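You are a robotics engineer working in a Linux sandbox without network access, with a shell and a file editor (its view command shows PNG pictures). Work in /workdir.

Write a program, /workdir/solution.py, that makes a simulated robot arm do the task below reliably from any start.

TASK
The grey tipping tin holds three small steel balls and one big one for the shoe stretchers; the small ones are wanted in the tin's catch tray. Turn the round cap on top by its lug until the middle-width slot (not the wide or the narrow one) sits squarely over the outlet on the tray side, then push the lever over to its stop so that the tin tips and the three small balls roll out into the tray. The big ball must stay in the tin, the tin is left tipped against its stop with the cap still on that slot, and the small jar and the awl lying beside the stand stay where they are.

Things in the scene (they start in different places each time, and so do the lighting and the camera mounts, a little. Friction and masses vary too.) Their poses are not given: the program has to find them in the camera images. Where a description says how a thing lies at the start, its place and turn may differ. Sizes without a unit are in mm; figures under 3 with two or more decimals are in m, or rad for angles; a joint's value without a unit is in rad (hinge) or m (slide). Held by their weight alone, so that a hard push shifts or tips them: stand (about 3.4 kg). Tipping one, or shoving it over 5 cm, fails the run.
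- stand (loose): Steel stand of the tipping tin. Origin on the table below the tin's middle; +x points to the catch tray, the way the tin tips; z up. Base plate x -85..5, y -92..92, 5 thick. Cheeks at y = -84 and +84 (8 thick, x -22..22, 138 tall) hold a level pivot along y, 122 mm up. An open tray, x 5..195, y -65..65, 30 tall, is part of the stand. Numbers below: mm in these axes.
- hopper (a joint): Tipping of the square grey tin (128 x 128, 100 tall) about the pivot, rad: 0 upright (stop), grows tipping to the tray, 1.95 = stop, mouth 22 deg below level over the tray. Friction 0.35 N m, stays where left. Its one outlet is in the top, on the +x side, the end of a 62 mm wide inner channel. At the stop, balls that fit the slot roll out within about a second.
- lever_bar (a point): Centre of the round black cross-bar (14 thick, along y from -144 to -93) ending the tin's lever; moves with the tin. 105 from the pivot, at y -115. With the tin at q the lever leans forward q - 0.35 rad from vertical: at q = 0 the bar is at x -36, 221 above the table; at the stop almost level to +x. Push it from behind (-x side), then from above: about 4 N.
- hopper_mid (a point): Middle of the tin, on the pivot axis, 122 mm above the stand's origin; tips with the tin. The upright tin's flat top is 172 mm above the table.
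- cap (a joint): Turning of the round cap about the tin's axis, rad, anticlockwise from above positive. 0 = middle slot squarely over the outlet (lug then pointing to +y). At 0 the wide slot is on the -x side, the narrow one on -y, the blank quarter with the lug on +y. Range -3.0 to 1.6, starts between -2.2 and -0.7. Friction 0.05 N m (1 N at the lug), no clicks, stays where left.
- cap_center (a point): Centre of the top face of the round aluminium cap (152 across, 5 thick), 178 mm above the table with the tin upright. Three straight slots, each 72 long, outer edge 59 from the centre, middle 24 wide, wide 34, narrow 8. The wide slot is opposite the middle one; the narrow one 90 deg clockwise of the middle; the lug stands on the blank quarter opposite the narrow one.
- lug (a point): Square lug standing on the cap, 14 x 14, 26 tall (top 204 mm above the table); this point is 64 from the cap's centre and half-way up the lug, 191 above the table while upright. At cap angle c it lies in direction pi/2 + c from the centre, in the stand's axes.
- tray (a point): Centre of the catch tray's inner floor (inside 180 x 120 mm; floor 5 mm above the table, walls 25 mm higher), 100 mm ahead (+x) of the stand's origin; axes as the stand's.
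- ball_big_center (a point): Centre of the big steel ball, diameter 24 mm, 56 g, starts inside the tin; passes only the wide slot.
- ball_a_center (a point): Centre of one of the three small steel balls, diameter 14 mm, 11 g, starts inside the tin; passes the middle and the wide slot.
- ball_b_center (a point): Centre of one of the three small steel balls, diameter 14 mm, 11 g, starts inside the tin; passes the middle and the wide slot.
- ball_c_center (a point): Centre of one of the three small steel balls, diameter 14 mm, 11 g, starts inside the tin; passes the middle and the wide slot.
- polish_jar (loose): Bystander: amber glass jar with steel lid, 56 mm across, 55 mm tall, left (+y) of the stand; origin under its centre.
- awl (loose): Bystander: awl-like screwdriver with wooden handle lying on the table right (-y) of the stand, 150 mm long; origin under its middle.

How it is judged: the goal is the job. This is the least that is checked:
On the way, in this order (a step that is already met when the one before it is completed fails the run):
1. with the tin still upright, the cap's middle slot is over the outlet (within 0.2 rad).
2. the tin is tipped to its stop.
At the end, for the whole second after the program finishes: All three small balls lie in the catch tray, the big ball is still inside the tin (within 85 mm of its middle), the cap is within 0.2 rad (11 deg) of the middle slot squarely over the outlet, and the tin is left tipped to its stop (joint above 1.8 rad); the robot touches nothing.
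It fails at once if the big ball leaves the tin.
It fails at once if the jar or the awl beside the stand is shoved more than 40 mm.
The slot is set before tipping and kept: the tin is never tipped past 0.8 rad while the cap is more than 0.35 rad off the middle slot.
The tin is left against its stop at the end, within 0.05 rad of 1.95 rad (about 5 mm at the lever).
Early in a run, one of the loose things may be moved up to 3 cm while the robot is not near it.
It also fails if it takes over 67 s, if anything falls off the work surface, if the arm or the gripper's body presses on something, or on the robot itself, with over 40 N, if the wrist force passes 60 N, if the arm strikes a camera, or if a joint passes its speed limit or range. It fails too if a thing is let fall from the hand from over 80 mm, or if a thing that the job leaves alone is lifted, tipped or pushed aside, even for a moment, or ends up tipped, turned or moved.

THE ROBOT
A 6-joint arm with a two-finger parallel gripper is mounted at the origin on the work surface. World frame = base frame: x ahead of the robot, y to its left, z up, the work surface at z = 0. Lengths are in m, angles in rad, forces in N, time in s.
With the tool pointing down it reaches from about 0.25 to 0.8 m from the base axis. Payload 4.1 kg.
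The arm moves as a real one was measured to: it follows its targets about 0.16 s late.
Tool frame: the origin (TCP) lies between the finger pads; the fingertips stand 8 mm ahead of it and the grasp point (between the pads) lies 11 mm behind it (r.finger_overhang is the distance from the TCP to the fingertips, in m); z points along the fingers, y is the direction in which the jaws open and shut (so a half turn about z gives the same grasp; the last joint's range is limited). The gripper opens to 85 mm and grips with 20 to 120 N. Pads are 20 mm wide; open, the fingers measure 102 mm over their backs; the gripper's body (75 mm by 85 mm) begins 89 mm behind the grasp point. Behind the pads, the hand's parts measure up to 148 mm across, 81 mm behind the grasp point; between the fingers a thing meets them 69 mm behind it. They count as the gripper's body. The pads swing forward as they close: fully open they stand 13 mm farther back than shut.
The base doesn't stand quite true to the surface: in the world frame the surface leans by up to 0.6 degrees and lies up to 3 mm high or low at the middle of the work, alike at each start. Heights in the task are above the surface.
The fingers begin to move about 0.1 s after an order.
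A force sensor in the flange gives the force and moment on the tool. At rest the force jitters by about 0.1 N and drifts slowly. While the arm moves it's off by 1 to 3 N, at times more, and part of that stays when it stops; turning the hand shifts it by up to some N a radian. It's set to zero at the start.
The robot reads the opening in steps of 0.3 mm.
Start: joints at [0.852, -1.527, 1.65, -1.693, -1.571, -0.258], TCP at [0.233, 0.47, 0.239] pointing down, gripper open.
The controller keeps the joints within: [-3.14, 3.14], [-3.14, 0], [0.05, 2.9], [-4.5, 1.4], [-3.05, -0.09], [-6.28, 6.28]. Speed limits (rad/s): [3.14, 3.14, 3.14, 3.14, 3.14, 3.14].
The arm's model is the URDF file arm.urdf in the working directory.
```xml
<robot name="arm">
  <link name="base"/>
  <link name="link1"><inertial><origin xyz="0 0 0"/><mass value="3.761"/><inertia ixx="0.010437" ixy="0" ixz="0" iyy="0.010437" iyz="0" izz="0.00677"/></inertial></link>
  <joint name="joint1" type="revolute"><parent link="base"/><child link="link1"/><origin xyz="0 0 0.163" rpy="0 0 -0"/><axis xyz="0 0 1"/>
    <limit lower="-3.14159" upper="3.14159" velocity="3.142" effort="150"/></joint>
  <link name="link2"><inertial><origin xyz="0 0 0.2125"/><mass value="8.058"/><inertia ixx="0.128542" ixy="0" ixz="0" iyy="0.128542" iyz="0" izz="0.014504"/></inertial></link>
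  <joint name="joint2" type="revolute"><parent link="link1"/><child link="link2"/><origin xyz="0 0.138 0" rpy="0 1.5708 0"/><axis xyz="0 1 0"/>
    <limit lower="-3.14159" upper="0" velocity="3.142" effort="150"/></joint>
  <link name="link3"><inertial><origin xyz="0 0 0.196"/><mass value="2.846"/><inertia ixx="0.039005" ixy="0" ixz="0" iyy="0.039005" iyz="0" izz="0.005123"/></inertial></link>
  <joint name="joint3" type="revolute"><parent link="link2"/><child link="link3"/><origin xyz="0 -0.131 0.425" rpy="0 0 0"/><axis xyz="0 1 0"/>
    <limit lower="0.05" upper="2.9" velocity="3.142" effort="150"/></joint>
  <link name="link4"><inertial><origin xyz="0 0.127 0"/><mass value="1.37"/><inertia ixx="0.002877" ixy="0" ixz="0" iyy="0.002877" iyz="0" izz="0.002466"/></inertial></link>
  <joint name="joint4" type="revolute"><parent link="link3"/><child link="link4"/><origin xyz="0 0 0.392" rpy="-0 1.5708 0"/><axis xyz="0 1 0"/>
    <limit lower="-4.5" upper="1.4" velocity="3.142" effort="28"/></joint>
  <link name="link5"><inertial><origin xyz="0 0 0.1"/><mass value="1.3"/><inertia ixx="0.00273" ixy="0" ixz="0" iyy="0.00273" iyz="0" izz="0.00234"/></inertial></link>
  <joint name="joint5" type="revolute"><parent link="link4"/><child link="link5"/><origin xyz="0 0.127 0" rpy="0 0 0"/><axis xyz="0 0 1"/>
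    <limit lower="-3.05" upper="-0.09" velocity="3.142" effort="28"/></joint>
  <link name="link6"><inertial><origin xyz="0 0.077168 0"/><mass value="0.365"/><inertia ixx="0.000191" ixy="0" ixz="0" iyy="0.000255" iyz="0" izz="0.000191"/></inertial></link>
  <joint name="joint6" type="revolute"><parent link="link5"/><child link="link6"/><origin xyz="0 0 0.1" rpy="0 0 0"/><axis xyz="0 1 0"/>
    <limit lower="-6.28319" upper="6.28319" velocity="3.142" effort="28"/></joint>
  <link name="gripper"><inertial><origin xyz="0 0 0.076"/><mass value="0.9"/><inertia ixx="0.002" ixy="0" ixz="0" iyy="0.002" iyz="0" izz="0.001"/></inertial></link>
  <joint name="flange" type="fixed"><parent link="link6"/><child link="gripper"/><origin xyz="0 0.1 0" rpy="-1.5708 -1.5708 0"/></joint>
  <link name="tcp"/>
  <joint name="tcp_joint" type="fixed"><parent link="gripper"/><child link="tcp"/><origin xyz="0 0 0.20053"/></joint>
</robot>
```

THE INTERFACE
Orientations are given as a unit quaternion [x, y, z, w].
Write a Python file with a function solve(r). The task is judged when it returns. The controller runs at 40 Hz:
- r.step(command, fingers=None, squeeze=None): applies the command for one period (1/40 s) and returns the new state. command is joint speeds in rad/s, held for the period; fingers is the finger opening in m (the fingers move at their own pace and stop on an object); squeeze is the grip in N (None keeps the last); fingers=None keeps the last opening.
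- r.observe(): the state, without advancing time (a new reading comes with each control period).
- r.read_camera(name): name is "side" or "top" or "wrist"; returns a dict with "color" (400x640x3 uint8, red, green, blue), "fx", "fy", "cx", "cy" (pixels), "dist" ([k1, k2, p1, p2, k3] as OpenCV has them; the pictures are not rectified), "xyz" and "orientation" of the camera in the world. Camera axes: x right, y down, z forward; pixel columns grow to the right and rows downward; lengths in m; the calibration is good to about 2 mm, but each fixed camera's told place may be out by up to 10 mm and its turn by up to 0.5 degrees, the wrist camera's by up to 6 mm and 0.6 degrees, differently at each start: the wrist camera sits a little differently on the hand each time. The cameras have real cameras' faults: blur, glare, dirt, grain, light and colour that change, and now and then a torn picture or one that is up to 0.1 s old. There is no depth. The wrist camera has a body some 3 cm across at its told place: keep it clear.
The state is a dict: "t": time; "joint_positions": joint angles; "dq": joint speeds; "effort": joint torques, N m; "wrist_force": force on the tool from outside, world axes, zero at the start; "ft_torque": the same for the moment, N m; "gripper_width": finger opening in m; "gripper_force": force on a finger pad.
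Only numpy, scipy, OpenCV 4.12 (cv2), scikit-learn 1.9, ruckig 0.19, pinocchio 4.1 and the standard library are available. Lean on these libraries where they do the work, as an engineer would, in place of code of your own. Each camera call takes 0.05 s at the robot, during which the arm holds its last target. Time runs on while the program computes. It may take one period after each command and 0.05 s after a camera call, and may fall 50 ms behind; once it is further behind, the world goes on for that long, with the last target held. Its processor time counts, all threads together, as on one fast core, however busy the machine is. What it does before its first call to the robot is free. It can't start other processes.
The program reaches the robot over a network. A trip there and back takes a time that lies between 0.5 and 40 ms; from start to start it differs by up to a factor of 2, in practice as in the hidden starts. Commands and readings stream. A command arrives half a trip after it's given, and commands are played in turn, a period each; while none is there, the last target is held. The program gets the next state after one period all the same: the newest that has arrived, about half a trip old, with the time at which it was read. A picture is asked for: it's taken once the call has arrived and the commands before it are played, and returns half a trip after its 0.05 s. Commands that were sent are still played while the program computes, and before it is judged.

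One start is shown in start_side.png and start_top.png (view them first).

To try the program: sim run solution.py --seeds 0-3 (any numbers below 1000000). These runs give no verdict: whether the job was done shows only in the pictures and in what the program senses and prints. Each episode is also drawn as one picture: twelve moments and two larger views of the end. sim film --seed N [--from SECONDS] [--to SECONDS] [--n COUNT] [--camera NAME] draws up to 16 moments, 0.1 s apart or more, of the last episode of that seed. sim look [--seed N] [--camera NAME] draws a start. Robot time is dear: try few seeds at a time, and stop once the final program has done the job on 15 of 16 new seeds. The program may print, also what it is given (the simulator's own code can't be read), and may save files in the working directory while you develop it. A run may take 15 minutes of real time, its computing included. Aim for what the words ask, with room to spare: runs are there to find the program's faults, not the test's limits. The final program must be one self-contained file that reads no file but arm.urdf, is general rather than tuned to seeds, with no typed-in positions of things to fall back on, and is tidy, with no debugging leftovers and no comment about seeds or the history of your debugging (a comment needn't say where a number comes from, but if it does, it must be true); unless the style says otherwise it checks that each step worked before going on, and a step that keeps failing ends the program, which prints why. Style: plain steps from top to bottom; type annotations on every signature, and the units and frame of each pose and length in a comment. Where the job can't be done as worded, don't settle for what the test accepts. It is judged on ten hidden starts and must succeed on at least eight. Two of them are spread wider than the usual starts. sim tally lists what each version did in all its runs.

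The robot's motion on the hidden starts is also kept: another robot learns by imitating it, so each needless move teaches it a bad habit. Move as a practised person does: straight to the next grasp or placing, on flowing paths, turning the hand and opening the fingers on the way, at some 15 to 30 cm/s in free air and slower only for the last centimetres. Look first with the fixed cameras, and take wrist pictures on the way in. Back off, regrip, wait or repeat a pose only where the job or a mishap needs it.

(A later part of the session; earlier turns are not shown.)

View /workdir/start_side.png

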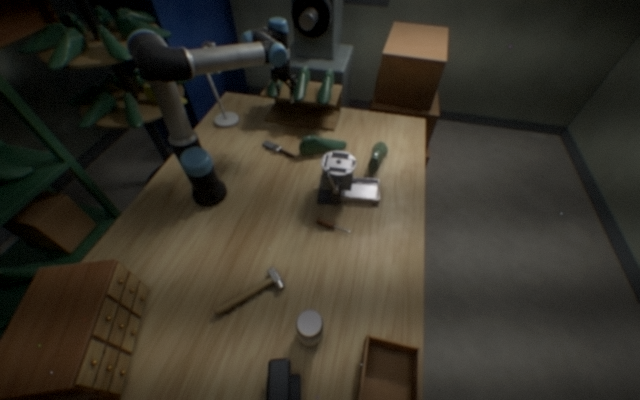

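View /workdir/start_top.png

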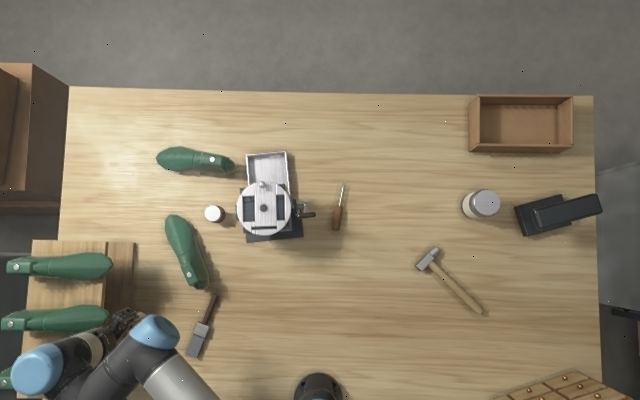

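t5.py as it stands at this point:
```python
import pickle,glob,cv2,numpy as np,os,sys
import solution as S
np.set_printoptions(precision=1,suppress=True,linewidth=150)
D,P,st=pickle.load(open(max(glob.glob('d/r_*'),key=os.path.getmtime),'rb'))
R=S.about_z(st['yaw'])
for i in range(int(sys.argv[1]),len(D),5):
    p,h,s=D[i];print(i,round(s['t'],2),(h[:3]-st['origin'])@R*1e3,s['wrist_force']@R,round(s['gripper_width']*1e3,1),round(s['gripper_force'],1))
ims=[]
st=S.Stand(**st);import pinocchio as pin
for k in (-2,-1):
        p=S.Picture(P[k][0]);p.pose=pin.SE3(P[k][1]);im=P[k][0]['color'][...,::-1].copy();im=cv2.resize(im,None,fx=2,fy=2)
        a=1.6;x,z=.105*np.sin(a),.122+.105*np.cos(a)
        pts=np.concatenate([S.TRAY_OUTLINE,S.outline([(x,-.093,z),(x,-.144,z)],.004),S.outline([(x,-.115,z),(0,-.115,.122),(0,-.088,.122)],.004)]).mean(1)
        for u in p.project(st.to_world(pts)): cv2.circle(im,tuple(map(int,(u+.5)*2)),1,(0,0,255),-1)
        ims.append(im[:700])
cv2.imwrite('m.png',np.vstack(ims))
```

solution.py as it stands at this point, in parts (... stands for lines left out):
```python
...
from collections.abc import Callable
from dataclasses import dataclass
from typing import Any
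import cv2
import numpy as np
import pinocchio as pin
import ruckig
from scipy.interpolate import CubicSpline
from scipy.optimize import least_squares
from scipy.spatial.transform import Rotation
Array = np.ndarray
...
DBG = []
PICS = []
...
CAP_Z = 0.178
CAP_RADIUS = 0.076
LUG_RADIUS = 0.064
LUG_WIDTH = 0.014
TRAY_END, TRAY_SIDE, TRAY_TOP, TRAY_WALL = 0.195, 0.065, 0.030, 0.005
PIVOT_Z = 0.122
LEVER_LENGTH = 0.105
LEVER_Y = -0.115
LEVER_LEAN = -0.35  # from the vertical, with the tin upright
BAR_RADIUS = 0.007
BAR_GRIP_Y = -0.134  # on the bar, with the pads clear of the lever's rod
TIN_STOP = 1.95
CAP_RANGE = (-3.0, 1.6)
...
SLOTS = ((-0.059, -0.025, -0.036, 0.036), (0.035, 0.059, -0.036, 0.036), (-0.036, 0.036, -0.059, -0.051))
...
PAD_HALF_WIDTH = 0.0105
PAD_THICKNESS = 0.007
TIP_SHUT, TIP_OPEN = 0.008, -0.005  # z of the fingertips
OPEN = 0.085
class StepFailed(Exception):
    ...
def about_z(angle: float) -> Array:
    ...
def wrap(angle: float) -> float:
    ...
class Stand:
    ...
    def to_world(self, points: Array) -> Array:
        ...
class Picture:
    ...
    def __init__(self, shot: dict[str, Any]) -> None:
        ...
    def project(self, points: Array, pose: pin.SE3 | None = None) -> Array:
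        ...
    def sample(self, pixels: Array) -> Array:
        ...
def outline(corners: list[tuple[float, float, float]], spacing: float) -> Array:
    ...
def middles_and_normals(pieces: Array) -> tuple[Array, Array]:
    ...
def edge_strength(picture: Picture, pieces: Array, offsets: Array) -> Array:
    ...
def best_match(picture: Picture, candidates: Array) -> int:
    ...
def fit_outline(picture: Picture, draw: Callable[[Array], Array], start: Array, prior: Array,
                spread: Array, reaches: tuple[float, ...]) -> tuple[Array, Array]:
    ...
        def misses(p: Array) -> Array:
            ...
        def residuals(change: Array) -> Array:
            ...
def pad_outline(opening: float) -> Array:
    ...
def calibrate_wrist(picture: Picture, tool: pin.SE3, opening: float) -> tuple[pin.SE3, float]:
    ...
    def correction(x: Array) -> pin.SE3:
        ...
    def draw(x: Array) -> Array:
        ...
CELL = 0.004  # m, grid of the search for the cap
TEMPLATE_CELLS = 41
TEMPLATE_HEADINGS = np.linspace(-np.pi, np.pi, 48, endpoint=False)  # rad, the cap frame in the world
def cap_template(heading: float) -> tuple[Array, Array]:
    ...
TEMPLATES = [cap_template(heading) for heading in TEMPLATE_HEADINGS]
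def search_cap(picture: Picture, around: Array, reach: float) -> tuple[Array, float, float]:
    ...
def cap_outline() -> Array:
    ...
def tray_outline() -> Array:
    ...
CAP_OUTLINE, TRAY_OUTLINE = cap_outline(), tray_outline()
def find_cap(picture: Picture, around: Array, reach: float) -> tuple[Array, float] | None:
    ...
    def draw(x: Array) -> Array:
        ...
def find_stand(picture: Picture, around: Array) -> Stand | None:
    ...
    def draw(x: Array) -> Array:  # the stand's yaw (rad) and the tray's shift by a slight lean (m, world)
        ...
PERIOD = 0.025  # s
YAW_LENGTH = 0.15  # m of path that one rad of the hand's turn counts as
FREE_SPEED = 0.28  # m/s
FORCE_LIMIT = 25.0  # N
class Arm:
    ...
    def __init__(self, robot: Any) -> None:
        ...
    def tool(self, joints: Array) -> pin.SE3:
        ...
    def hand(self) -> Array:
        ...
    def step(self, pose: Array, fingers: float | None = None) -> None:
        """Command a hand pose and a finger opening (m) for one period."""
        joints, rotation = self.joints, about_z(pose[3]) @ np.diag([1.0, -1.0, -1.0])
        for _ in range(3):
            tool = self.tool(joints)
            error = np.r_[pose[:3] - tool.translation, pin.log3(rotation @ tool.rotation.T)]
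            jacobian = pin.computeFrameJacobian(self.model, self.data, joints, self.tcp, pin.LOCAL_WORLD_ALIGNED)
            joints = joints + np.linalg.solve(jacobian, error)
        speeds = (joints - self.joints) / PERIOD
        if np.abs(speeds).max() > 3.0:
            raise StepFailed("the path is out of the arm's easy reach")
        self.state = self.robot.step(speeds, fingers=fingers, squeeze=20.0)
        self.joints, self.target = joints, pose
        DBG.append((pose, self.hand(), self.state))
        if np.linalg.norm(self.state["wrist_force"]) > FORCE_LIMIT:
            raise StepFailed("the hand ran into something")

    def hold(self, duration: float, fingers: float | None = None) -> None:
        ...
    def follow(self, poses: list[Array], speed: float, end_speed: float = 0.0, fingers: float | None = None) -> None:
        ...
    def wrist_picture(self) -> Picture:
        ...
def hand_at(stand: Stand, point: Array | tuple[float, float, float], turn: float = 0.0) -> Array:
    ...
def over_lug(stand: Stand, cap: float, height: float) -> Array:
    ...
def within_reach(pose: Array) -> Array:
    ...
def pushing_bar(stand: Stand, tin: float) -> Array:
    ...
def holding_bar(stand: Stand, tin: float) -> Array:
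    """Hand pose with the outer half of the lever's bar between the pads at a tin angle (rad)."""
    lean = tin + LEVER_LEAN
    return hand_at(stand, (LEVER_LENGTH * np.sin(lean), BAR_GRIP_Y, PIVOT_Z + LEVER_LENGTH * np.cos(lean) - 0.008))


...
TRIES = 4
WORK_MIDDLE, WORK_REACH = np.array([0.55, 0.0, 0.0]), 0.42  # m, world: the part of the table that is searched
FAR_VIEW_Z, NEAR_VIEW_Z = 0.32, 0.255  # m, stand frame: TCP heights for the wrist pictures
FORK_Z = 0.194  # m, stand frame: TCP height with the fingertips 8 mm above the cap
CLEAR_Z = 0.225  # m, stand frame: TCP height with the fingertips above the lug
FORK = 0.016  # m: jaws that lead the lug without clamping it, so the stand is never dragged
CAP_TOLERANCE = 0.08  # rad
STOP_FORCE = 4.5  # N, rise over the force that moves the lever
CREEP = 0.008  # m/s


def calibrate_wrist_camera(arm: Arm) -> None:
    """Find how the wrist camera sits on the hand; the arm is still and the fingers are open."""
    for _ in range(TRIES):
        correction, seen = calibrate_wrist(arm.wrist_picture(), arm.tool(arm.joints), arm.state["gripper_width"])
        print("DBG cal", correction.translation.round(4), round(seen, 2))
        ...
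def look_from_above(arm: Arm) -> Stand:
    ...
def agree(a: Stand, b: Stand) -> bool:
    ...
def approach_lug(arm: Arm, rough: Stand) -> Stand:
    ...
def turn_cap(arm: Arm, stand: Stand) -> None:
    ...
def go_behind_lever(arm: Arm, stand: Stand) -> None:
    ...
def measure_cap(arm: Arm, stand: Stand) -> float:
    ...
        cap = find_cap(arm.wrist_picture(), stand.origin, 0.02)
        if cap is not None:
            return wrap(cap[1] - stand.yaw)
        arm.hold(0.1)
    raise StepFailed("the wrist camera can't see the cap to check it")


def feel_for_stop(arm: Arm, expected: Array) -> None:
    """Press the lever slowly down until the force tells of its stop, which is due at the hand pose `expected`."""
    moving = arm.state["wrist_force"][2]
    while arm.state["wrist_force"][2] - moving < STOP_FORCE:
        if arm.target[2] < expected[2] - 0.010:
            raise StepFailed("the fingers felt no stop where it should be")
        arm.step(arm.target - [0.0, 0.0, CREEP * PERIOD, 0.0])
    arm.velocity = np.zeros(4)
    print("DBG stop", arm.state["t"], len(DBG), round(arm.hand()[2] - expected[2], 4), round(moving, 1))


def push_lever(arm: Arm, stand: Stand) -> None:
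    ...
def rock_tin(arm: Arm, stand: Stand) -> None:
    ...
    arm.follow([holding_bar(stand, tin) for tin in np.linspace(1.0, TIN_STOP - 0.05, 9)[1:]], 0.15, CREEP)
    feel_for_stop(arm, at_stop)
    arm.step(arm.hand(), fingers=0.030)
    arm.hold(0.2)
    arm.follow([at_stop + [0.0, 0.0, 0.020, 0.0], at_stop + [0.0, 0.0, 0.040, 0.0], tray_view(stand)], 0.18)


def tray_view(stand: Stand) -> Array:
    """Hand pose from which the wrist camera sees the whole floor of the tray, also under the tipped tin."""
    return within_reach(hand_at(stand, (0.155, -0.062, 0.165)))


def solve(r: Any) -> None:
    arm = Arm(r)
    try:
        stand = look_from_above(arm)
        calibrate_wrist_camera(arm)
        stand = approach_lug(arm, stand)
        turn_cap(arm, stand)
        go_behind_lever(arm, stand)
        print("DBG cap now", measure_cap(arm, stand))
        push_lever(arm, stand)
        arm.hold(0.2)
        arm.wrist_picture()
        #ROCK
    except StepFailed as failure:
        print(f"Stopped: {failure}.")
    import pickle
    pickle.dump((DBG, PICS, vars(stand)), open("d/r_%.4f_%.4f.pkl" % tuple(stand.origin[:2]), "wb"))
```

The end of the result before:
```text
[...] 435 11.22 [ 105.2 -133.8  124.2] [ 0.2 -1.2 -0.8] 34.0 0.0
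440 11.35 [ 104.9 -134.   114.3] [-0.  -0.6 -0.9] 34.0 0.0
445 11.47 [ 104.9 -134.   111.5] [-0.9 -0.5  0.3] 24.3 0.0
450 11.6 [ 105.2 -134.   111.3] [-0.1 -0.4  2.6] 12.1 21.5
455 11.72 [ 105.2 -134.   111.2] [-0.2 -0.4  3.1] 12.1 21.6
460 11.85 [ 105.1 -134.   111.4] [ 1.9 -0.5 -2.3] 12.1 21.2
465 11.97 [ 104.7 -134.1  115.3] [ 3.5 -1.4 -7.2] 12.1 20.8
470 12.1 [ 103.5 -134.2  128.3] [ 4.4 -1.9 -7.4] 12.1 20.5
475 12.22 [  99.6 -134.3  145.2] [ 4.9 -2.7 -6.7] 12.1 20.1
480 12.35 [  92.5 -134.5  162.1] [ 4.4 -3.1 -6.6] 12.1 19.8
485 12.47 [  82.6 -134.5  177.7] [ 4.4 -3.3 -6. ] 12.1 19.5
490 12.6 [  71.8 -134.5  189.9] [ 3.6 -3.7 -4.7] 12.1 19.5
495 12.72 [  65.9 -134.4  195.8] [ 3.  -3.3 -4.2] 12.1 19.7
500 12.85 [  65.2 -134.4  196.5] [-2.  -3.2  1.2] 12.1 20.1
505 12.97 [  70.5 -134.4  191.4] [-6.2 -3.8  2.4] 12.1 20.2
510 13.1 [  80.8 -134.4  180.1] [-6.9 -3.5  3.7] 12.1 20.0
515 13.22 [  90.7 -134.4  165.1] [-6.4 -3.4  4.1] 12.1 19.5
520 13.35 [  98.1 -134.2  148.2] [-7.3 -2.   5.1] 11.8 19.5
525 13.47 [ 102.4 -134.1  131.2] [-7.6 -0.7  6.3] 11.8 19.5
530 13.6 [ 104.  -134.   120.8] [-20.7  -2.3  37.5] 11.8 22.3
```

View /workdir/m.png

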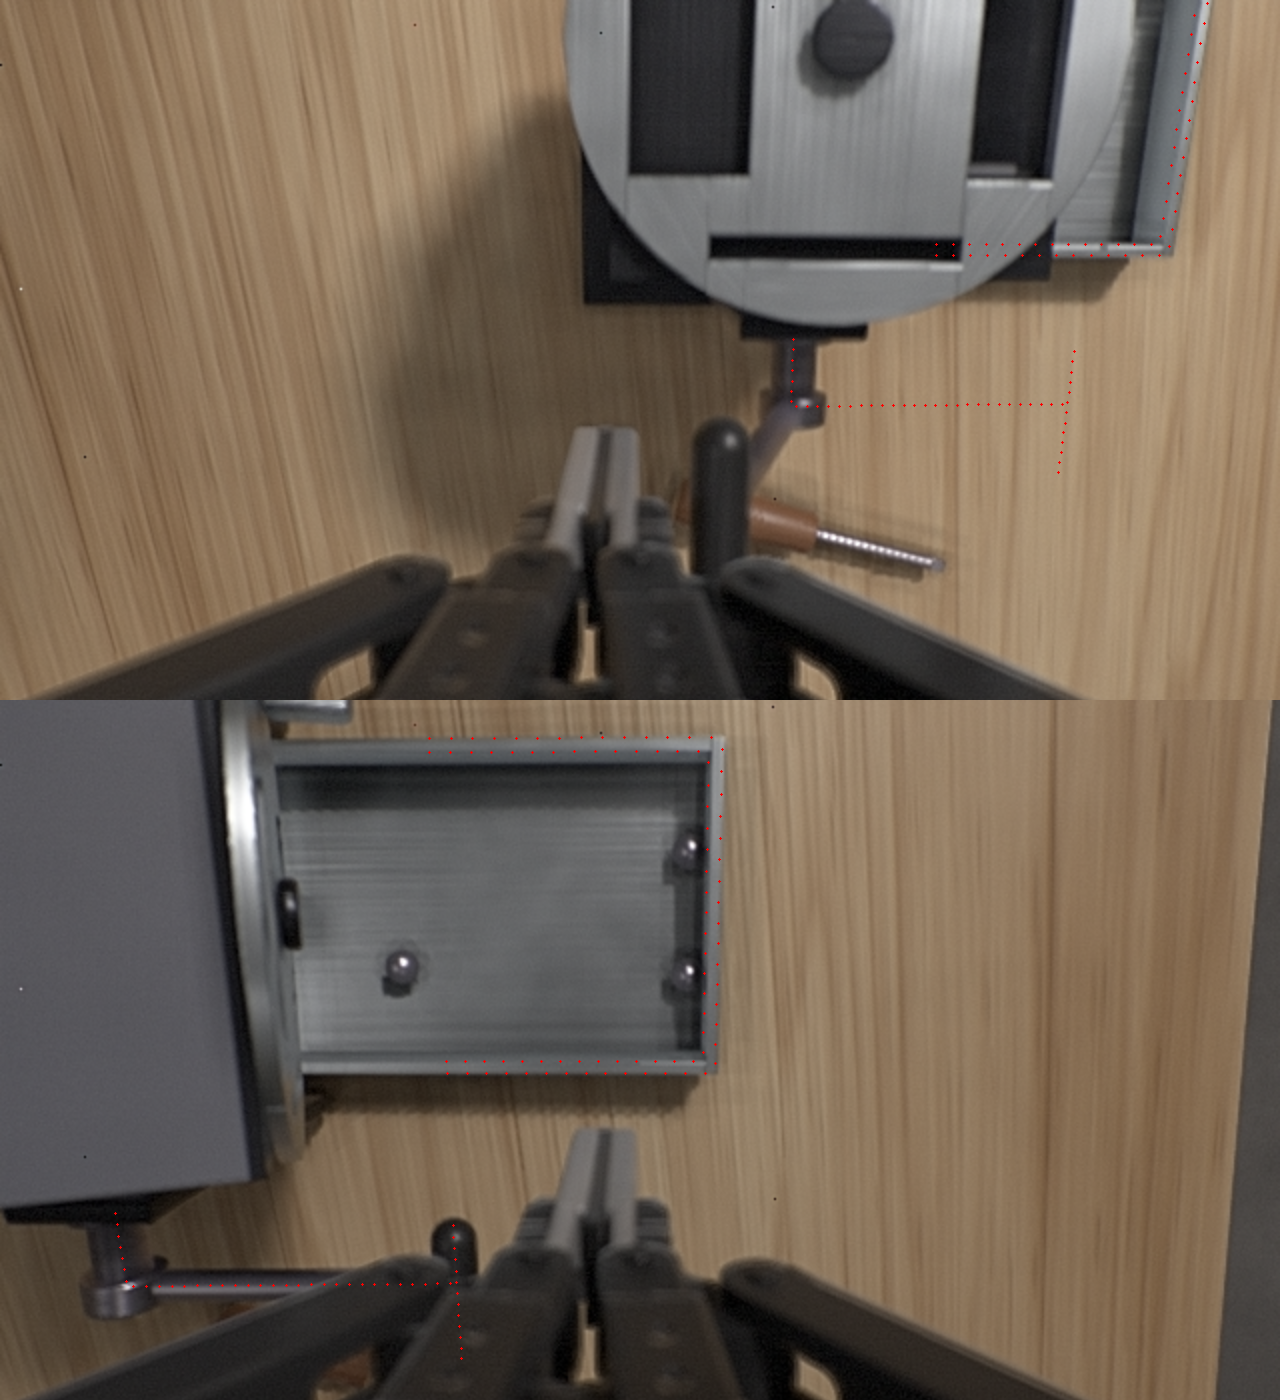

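```bash
cd /workdir; python3 - <<'E'
s=open('solution.py').read()
a=s.index("def feel_for_stop(");b=s.index("def tray_view")
s=s[:a]+'''def push_lever(arm: Arm, stand: Stand, tin: float) -> None:
    """Push the bar from a tin angle (rad) over its arc, and feel for the stop over the last millimetres."""
    arm.follow([pushing_bar(stand, angle) for angle in np.linspace(tin, TIN_STOP - 0.035, 16)], 0.13, CREEP)
    moving, due = arm.state["wrist_force"][2], pushing_bar(stand, TIN_STOP)[2]
    while arm.state["wrist_force"][2] - moving < STOP_FORCE:
        if arm.target[2] < due - 0.010:
            raise StepFailed("the fingers felt no stop where it should be")
        arm.step(arm.target - [0.0, 0.0, CREEP * PERIOD, 0.0])
    arm.velocity = np.zeros(4)
    print("DBG stop", arm.state["t"], len(DBG), round(arm.hand()[2] - due, 4), round(moving, 1))
    arm.follow([arm.target + [0.0, 0.0, 0.012, 0.0], tray_view(stand)], 0.18)


def tip_back(arm: Arm, stand: Stand) -> None:
    """Lift the lever until the balls left inside roll back from the slot, and go behind the bar again."""
    at_stop = holding_bar(stand, TIN_STOP)
    arm.follow([at_stop + [0.0, 0.0, z, 0.0] for z in (0.045, 0.022, 0.0)], 0.15, fingers=0.034)
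    arm.hold(0.3, fingers=0.0)
    if not 0.008 < arm.state["gripper_width"] < 0.018:
        raise StepFailed("the fingers missed the lever's bar")
    arm.follow([holding_bar(stand, tin) for tin in np.linspace(TIN_STOP, TIN_BACK, 9)[1:]], 0.12)
    arm.hold(0.25, fingers=0.028)
    arm.follow([arm.target + [0.0, 0.0, 0.040, 0.0]], 0.15, 0.05)
    behind = pushing_bar(stand, TIN_BACK - 0.25)
    arm.follow([behind + [0.0, 0.0, 0.012, 0.0], behind], 0.10, fingers=0.0)


'''+s[b:]
s=s.replace("np.cos(lean) - 0.008))","np.cos(lean) - 0.012))").replace("push_lever(arm, stand)\n","push_lever(arm, stand, 0.0)\n")
s=s.replace("CREEP = 0.008  # m/s","CREEP = 0.008  # m/s\nTIN_BACK = 1.0  # rad, where the balls lie on the tin's bottom again")
s=s.replace('''FORCE_LIMIT:
''','''FORCE_LIMIT:
            self.robot.step(np.clip((self.state["joint_positions"] - joints) / PERIOD, -3.0, 3.0))  # stop pressing
''')
open('solution.py','w').write(s)
open('diag.py','w').write(s.replace("#ROCK","tip_back(arm,stand);push_lever(arm,stand,TIN_BACK-0.1);arm.hold(.2);arm.wrist_picture()"))
E
mkdir -p old; mv d/r_* old/; sim run diag.py --seeds 1 | grep -v 'DBG [ct][ar][pa] *y* \[' ; python3 t5.py 395; sim run solution.py --seeds 7-14 | grep -v drawn
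```

View /workdir/m.png

```text
seed 1: ran (18.37 s)
  peaks (forces smoothed over 0.04 s; joint_speed as a share of its limit): {'wrist_N': 14.37, 'joint_speed': 0.48}
  printed:
    DBG top [0.458 0.2   0.   ] -1.57 0.85
    DBG cal [ 0.0046 -0.0028 -0.0005] 0.82
    DBG cap now 0.0057456638087241
    DBG stop 9.0333 351 0.0003 1.8
    DBG stop 15.9667 626 0.0005 3.2
seed 1 drawn, picture: /workdir/pics/film_14_1.png
1 run
395 10.22 [154.9 -62.1 164.9] [ 3.6  2.  -0.1] 0.0 0.0
400 10.34 [154.  -63.3 165.2] [4.1 2.7 0. ] 13.5 0.0
405 10.47 [147.6 -72.6 166.8] [ 4.2  3.6 -0.1] 32.3 0.0
410 10.59 [136.  -89.6 169. ] [ 3.9  2.3 -0.1] 34.0 0.0
415 10.72 [ 123.9 -107.2  169.4] [2.8 2.2 0.8] 34.0 0.0
420 10.84 [ 114.  -121.6  166. ] [3.  3.  0.8] 34.0 0.0
425 10.97 [ 107.7 -130.6  156.9] [3.2 2.7 1.7] 34.0 0.0
430 11.09 [ 105.6 -133.6  141.3] [2.2 2.3 0.5] 34.0 0.0
435 11.22 [ 105.2 -133.9  123.5] [3.1 2.7 0. ] 34.0 0.0
440 11.34 [ 104.9 -133.9  111.6] [ 3.4  3.4 -0.3] 34.0 0.0
445 11.47 [ 104.9 -134.   107.9] [3.6 2.2 0. ] 28.1 0.0
450 11.59 [ 104.8 -134.   107.2] [-1.2  3.2  5.5] 12.1 21.5
455 11.72 [ 104.8 -134.   107.3] [-0.5  3.   4.8] 12.1 21.5
460 11.84 [ 104.7 -133.9  108.5] [ 4.9  0.5 -5.6] 12.1 20.7
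465 11.97 [ 104.4 -133.9  117.1] [ 7.4  0.8 -8. ] 12.1 20.4
470 12.09 [ 102.6 -134.   130.2] [ 8.   1.4 -7.8] 12.1 20.1
475 12.22 [  98.9 -134.1  144.1] [ 7.9  1.5 -6. ] 12.1 19.9
480 12.34 [  93.1 -134.1  157.5] [ 8.4  0.2 -7.1] 12.1 19.6
485 12.47 [  85.5 -134.2  170.1] [ 8.3  0.8 -5.8] 12.1 19.5
490 12.59 [  76.4 -134.3  181.4] [ 8.6  1.2 -5.9] 12.1 19.5
495 12.72 [  68.2 -134.2  189.6] [ 6.4  0.8 -5.5] 12.1 19.5
500 12.84 [  64.9 -134.1  192.8] [ 5.1  1.7 -0.6] 14.6 0.5
505 12.97 [  63.8 -134.   193.5] [ 3.7  2.7 -0.2] 27.8 0.0
510 13.09 [  63.6 -134.   193.6] [ 3.8  2.6 -0.5] 28.1 0.0
515 13.22 [  63.4 -133.9  196.5] [ 3.5  2.2 -0.3] 28.1 0.0
520 13.34 [  63.5 -134.   207.5] [ 3.6  2.1 -0.6] 28.1 0.0
525 13.47 [  63.7 -134.1  221.7] [3.3 2.3 0.6] 28.1 0.0
530 13.59 [  63.5 -134.   231.5] [ 3.2  1.8 -0.5] 25.7 0.0
535 13.72 [  59.7 -132.   239.2] [ 3.5  2.4 -0.6] 6.9 0.0
540 13.84 [  49.2 -126.5  245. ] [ 3.5  2.5 -0.4] 0.0 0.0
545 13.97 [  36.7 -119.8  245.5] [2.9 3.5 0.8] 0.0 0.0
550 14.09 [  29.3 -115.9  239.3] [3.1 3.1 0.5] 0.0 0.0
555 14.22 [  27.6 -115.1  232.3] [ 3.7  2.5 -0.3] 0.0 0.0
560 14.34 [  28.  -115.   229.9] [2.2 2.7 0.5] 0.0 0.0
565 14.47 [  33.7 -115.1  227.2] [2.6 3.3 0.1] 0.0 0.0
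570 14.59 [  45.2 -115.1  221.2] [3.3 3.2 0.1] 0.0 0.0
575 14.72 [  57.8 -115.1  212.4] [-0.8  2.1  2.2] -0.0 1.3
580 14.84 [  69.3 -115.3  201.6] [0.4 1.8 2.5] -0.0 1.3
585 14.97 [  79.4 -115.3  189.2] [0.2 0.5 3.3] -0.0 1.2
590 15.09 [  87.4 -115.3  175.4] [0.3 0.1 3.9] -0.0 1.3
595 15.22 [  93.2 -115.4  160.5] [0.3 1.  2.3] -0.0 1.4
600 15.34 [  96.3 -115.4  146.8] [ 1.3 -0.4  2. ] -0.0 1.4
605 15.47 [  97.4 -115.3  139.8] [1.1 0.4 2.2] -0.0 1.2
610 15.59 [  97.8 -115.2  137.5] [1.  1.2 1.9] -0.0 1.1
615 15.72 [  97.9 -115.3  136.2] [1.3 1.3 2.1] -0.0 1.1
620 15.84 [  97.9 -115.2  135.2] [1.1 1.4 2.1] -0.0 1.1
625 15.97 [  98.  -115.3  134.4] [-0.6  2.6  8.7] -0.0 4.3
630 16.09 [  98.2 -115.3  134.3] [-3.2  3.1 13.7] -0.0 6.9
635 16.22 [  97.7 -115.1  136.2] [ 2.5  2.6 -0.6] -0.0 0.0
640 16.34 [  99.1 -113.9  146.5] [ 2.3  1.6 -0.1] 0.0 0.0
645 16.47 [ 106.8 -107.2  157.9] [ 2.1  2.  -0.5] 0.0 0.0
650 16.59 [121.3 -93.9 164.1] [2.6 2.6 0.4] 0.0 0.0
655 16.72 [138.7 -77.6 165.6] [3.4 3.2 0.1] 0.0 0.0
660 16.84 [150.2 -66.5 165.2] [ 4.3  3.4 -0.3] 0.0 0.0
665 16.97 [154.  -62.9 165. ] [2.8 2.3 0.3] 0.0 0.0
seed 7: ran (10.79 s)
  peaks (forces smoothed over 0.04 s; joint_speed as a share of its limit): {'wrist_N': 12.46, 'joint_speed': 0.43}
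  printed:
    DBG top [0.554 0.184 0.   ] -0.79 0.9
    DBG cal [ 0.002  -0.0009  0.0002] 0.89
    DBG cap [ 5.579e-01  1.858e-01 -7.000e-04 -8.417e-01] 0.81 0.9
    DBG tray [-0.1355  0.0003 -0.0005] 0.97
    DBG cap [ 0.5578  0.186  -0.0009 -0.8395] 0.82 0.88
    DBG tray [-0.1358  0.0004 -0.0007] 0.97
    DBG cap [ 0.5567  0.1867 -0.0022 -0.1371] 0.69 0.49
    DBG cap now -0.0013792061359105823
    DBG stop 8.3833 325 -0.0009 2.8
seed 8: ran (11.87 s)
  peaks (forces smoothed over 0.04 s; joint_speed as a share of its limit): {'wrist_N': 12.59, 'joint_speed': 0.49}
  printed:
    DBG top [0.53 0.06 0.  ] -1.57 0.94
    DBG cal [ 0.0026 -0.0018  0.    ] 0.84
    DBG cap [ 5.2920e-01  6.2800e-02 -3.0000e-04 -1.5595e+00] 0.84 0.77
    DBG tray [ 0.2571 -0.0012  0.0005] 0.77
    DBG cap [ 5.2930e-01  6.3100e-02 -1.4000e-03 -1.5611e+00] 0.87 0.86
    DBG tray [ 2.537e-01 -9.000e-04  1.000e-04] 0.8
    DBG cap [ 0.529   0.063  -0.0021  0.2444] 0.73 0.51
    DBG cap now -0.009293001304811366
    DBG stop 9.4583 368 -0.0005 2.5
seed 9: ran (12.12 s)
  peaks (forces smoothed over 0.04 s; joint_speed as a share of its limit): {'wrist_N': 10.24, 'joint_speed': 0.51}
  printed:
    DBG top [ 0.598 -0.088  0.   ] -1.44 0.9
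    DBG cal [-0.0019 -0.0005  0.0005] 0.89
    DBG cap [ 0.5924 -0.093  -0.0018 -1.478 ] 0.79 0.9
    DBG tray [ 0.2493 -0.0011 -0.0003] 0.64
    DBG cap [ 0.5919 -0.093  -0.0022 -1.4771] 0.8 0.85
    DBG tray [ 0.253   0.0009 -0.0003] 0.79
    DBG cap [ 5.900e-01 -9.210e-02 -2.000e-04  2.253e-01] 0.73 0.5
    DBG cap now -0.0276948904715133
    DBG stop 9.7167 378 0.001 1.8
seed 10: ran (12.37 s)
  peaks (forces smoothed over 0.04 s; joint_speed as a share of its limit): {'wrist_N': 11.65, 'joint_speed': 0.47}
  printed:
    DBG top [ 0.542 -0.02   0.   ] -2.23 0.92
    DBG cal [ 0.0042 -0.0028 -0.0043] 1.0
    DBG cap [ 5.4230e-01 -2.2300e-02 -1.4000e-03 -2.1615e+00] 0.79 0.88
    DBG tray [-0.1861  0.0007  0.0006] 0.98
    DBG cap [ 5.4220e-01 -2.2600e-02 -1.9000e-03 -2.1669e+00] 0.76 0.75
    DBG tray [-0.1849  0.0006  0.0007] 0.98
    DBG cap [ 0.5408 -0.0218 -0.002  -0.1861] 0.67 0.55
    DBG cap now -0.0012196387628748973
    DBG stop 9.9667 388 -0.0 0.9
seed 11: ran (11.87 s)
  peaks (forces smoothed over 0.04 s; joint_speed as a share of its limit): {'wrist_N': 12.07, 'joint_speed': 0.48}
  printed:
    DBG top [ 0.566 -0.096  0.   ] -1.44 0.89
    DBG cal [-0.0015 -0.0038 -0.0034] 0.93
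    DBG cap [ 0.5767 -0.0979 -0.0016 -1.4683] 0.83 0.94
    DBG tray [-0.2756  0.0004 -0.0003] 0.98
    DBG cap [ 0.5766 -0.0977 -0.0023 -1.4696] 0.85 0.9
    DBG tray [-0.2762  0.0005 -0.0006] 1.0
    DBG cap [ 0.5762 -0.0974 -0.0016 -0.2786] 0.73 0.54
    DBG cap now -0.0023737008636350865
    DBG stop 9.4667 368 0.0003 3.1
seed 12: ran (11.94 s)
  peaks (forces smoothed over 0.04 s; joint_speed as a share of its limit): {'wrist_N': 10.9, 'joint_speed': 0.46}
  printed:
    DBG top [0.546 0.128 0.   ] -1.7 0.95
    DBG cal [0.0008 0.0009 0.0033] 0.89
    DBG cap [ 0.5453  0.123  -0.0017 -1.6711] 0.82 0.81
    DBG tray [-0.1719  0.0008 -0.0002] 0.59
    DBG cap [ 0.546   0.1225 -0.0064 -1.6679] 0.79 0.86
    DBG tray [-0.1828  0.0007 -0.0003] 0.69
    DBG cap [ 5.4630e-01  1.2270e-01 -1.4000e-03 -1.6752e+00] 0.79 0.79
    DBG tray [-1.73e-01 -1.00e-04  2.00e-04] 0.72
    DBG cap [ 0.5454  0.1228 -0.0019 -1.6717] 0.78 0.72
    DBG tray [-1.732e-01  9.000e-04  1.000e-04] 0.74
    DBG cap [ 0.5452  0.1218 -0.0018 -0.1847] 0.72 0.49
    DBG cap now -0.011517522731542051
    DBG stop 9.5417 367 -0.0001 2.8
seed 13: ran (11.55 s)
  peaks (forces smoothed over 0.04 s; joint_speed as a share of its limit): {'wrist_N': 11.68, 'joint_speed': 0.48}
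  printed:
    DBG top [0.55  0.116 0.   ] -1.57 0.9
    DBG cal [-0.0025 -0.0006  0.0012] 0.92
    DBG cap [ 5.4530e-01  1.0820e-01 -9.0000e-04 -1.5148e+00] 0.84 0.9
    DBG tray [ 0.0877  0.0006 -0.0003] 0.85
    DBG cap [ 0.5448  0.1083 -0.002  -1.5159] 0.87 0.87
    DBG tray [ 0.0889  0.0011 -0.0002] 1.0
    DBG cap [ 0.5439  0.1088 -0.      0.0686] 0.72 0.5
    DBG cap now -0.020303602985164204
    DBG stop 9.1417 355 0.0003 2.4
seed 14: ran (12.05 s)
  peaks (forces smoothed over 0.04 s; joint_speed as a share of its limit): {'wrist_N': 11.86, 'joint_speed': 0.51}
  printed:
    DBG top [ 0.454 -0.076  0.   ] -1.57 0.92
    DBG cal [-0.0006 -0.0028 -0.001 ] 0.91
    DBG cap [ 0.458  -0.0852 -0.002  -1.5531] 0.74 0.92
    DBG tray [3.052e-01 4.000e-04 3.000e-04] 0.92
    DBG cap [ 0.4576 -0.0856 -0.0025 -1.5504] 0.82 0.91
    DBG tray [0.3065 0.001  0.0005] 1.0
    DBG cap [ 0.4566 -0.086  -0.0019  0.29  ] 0.7 0.55
    DBG cap now -0.01643319100198415
    DBG stop 9.6417 375 0.0003 2.0
8 run
```

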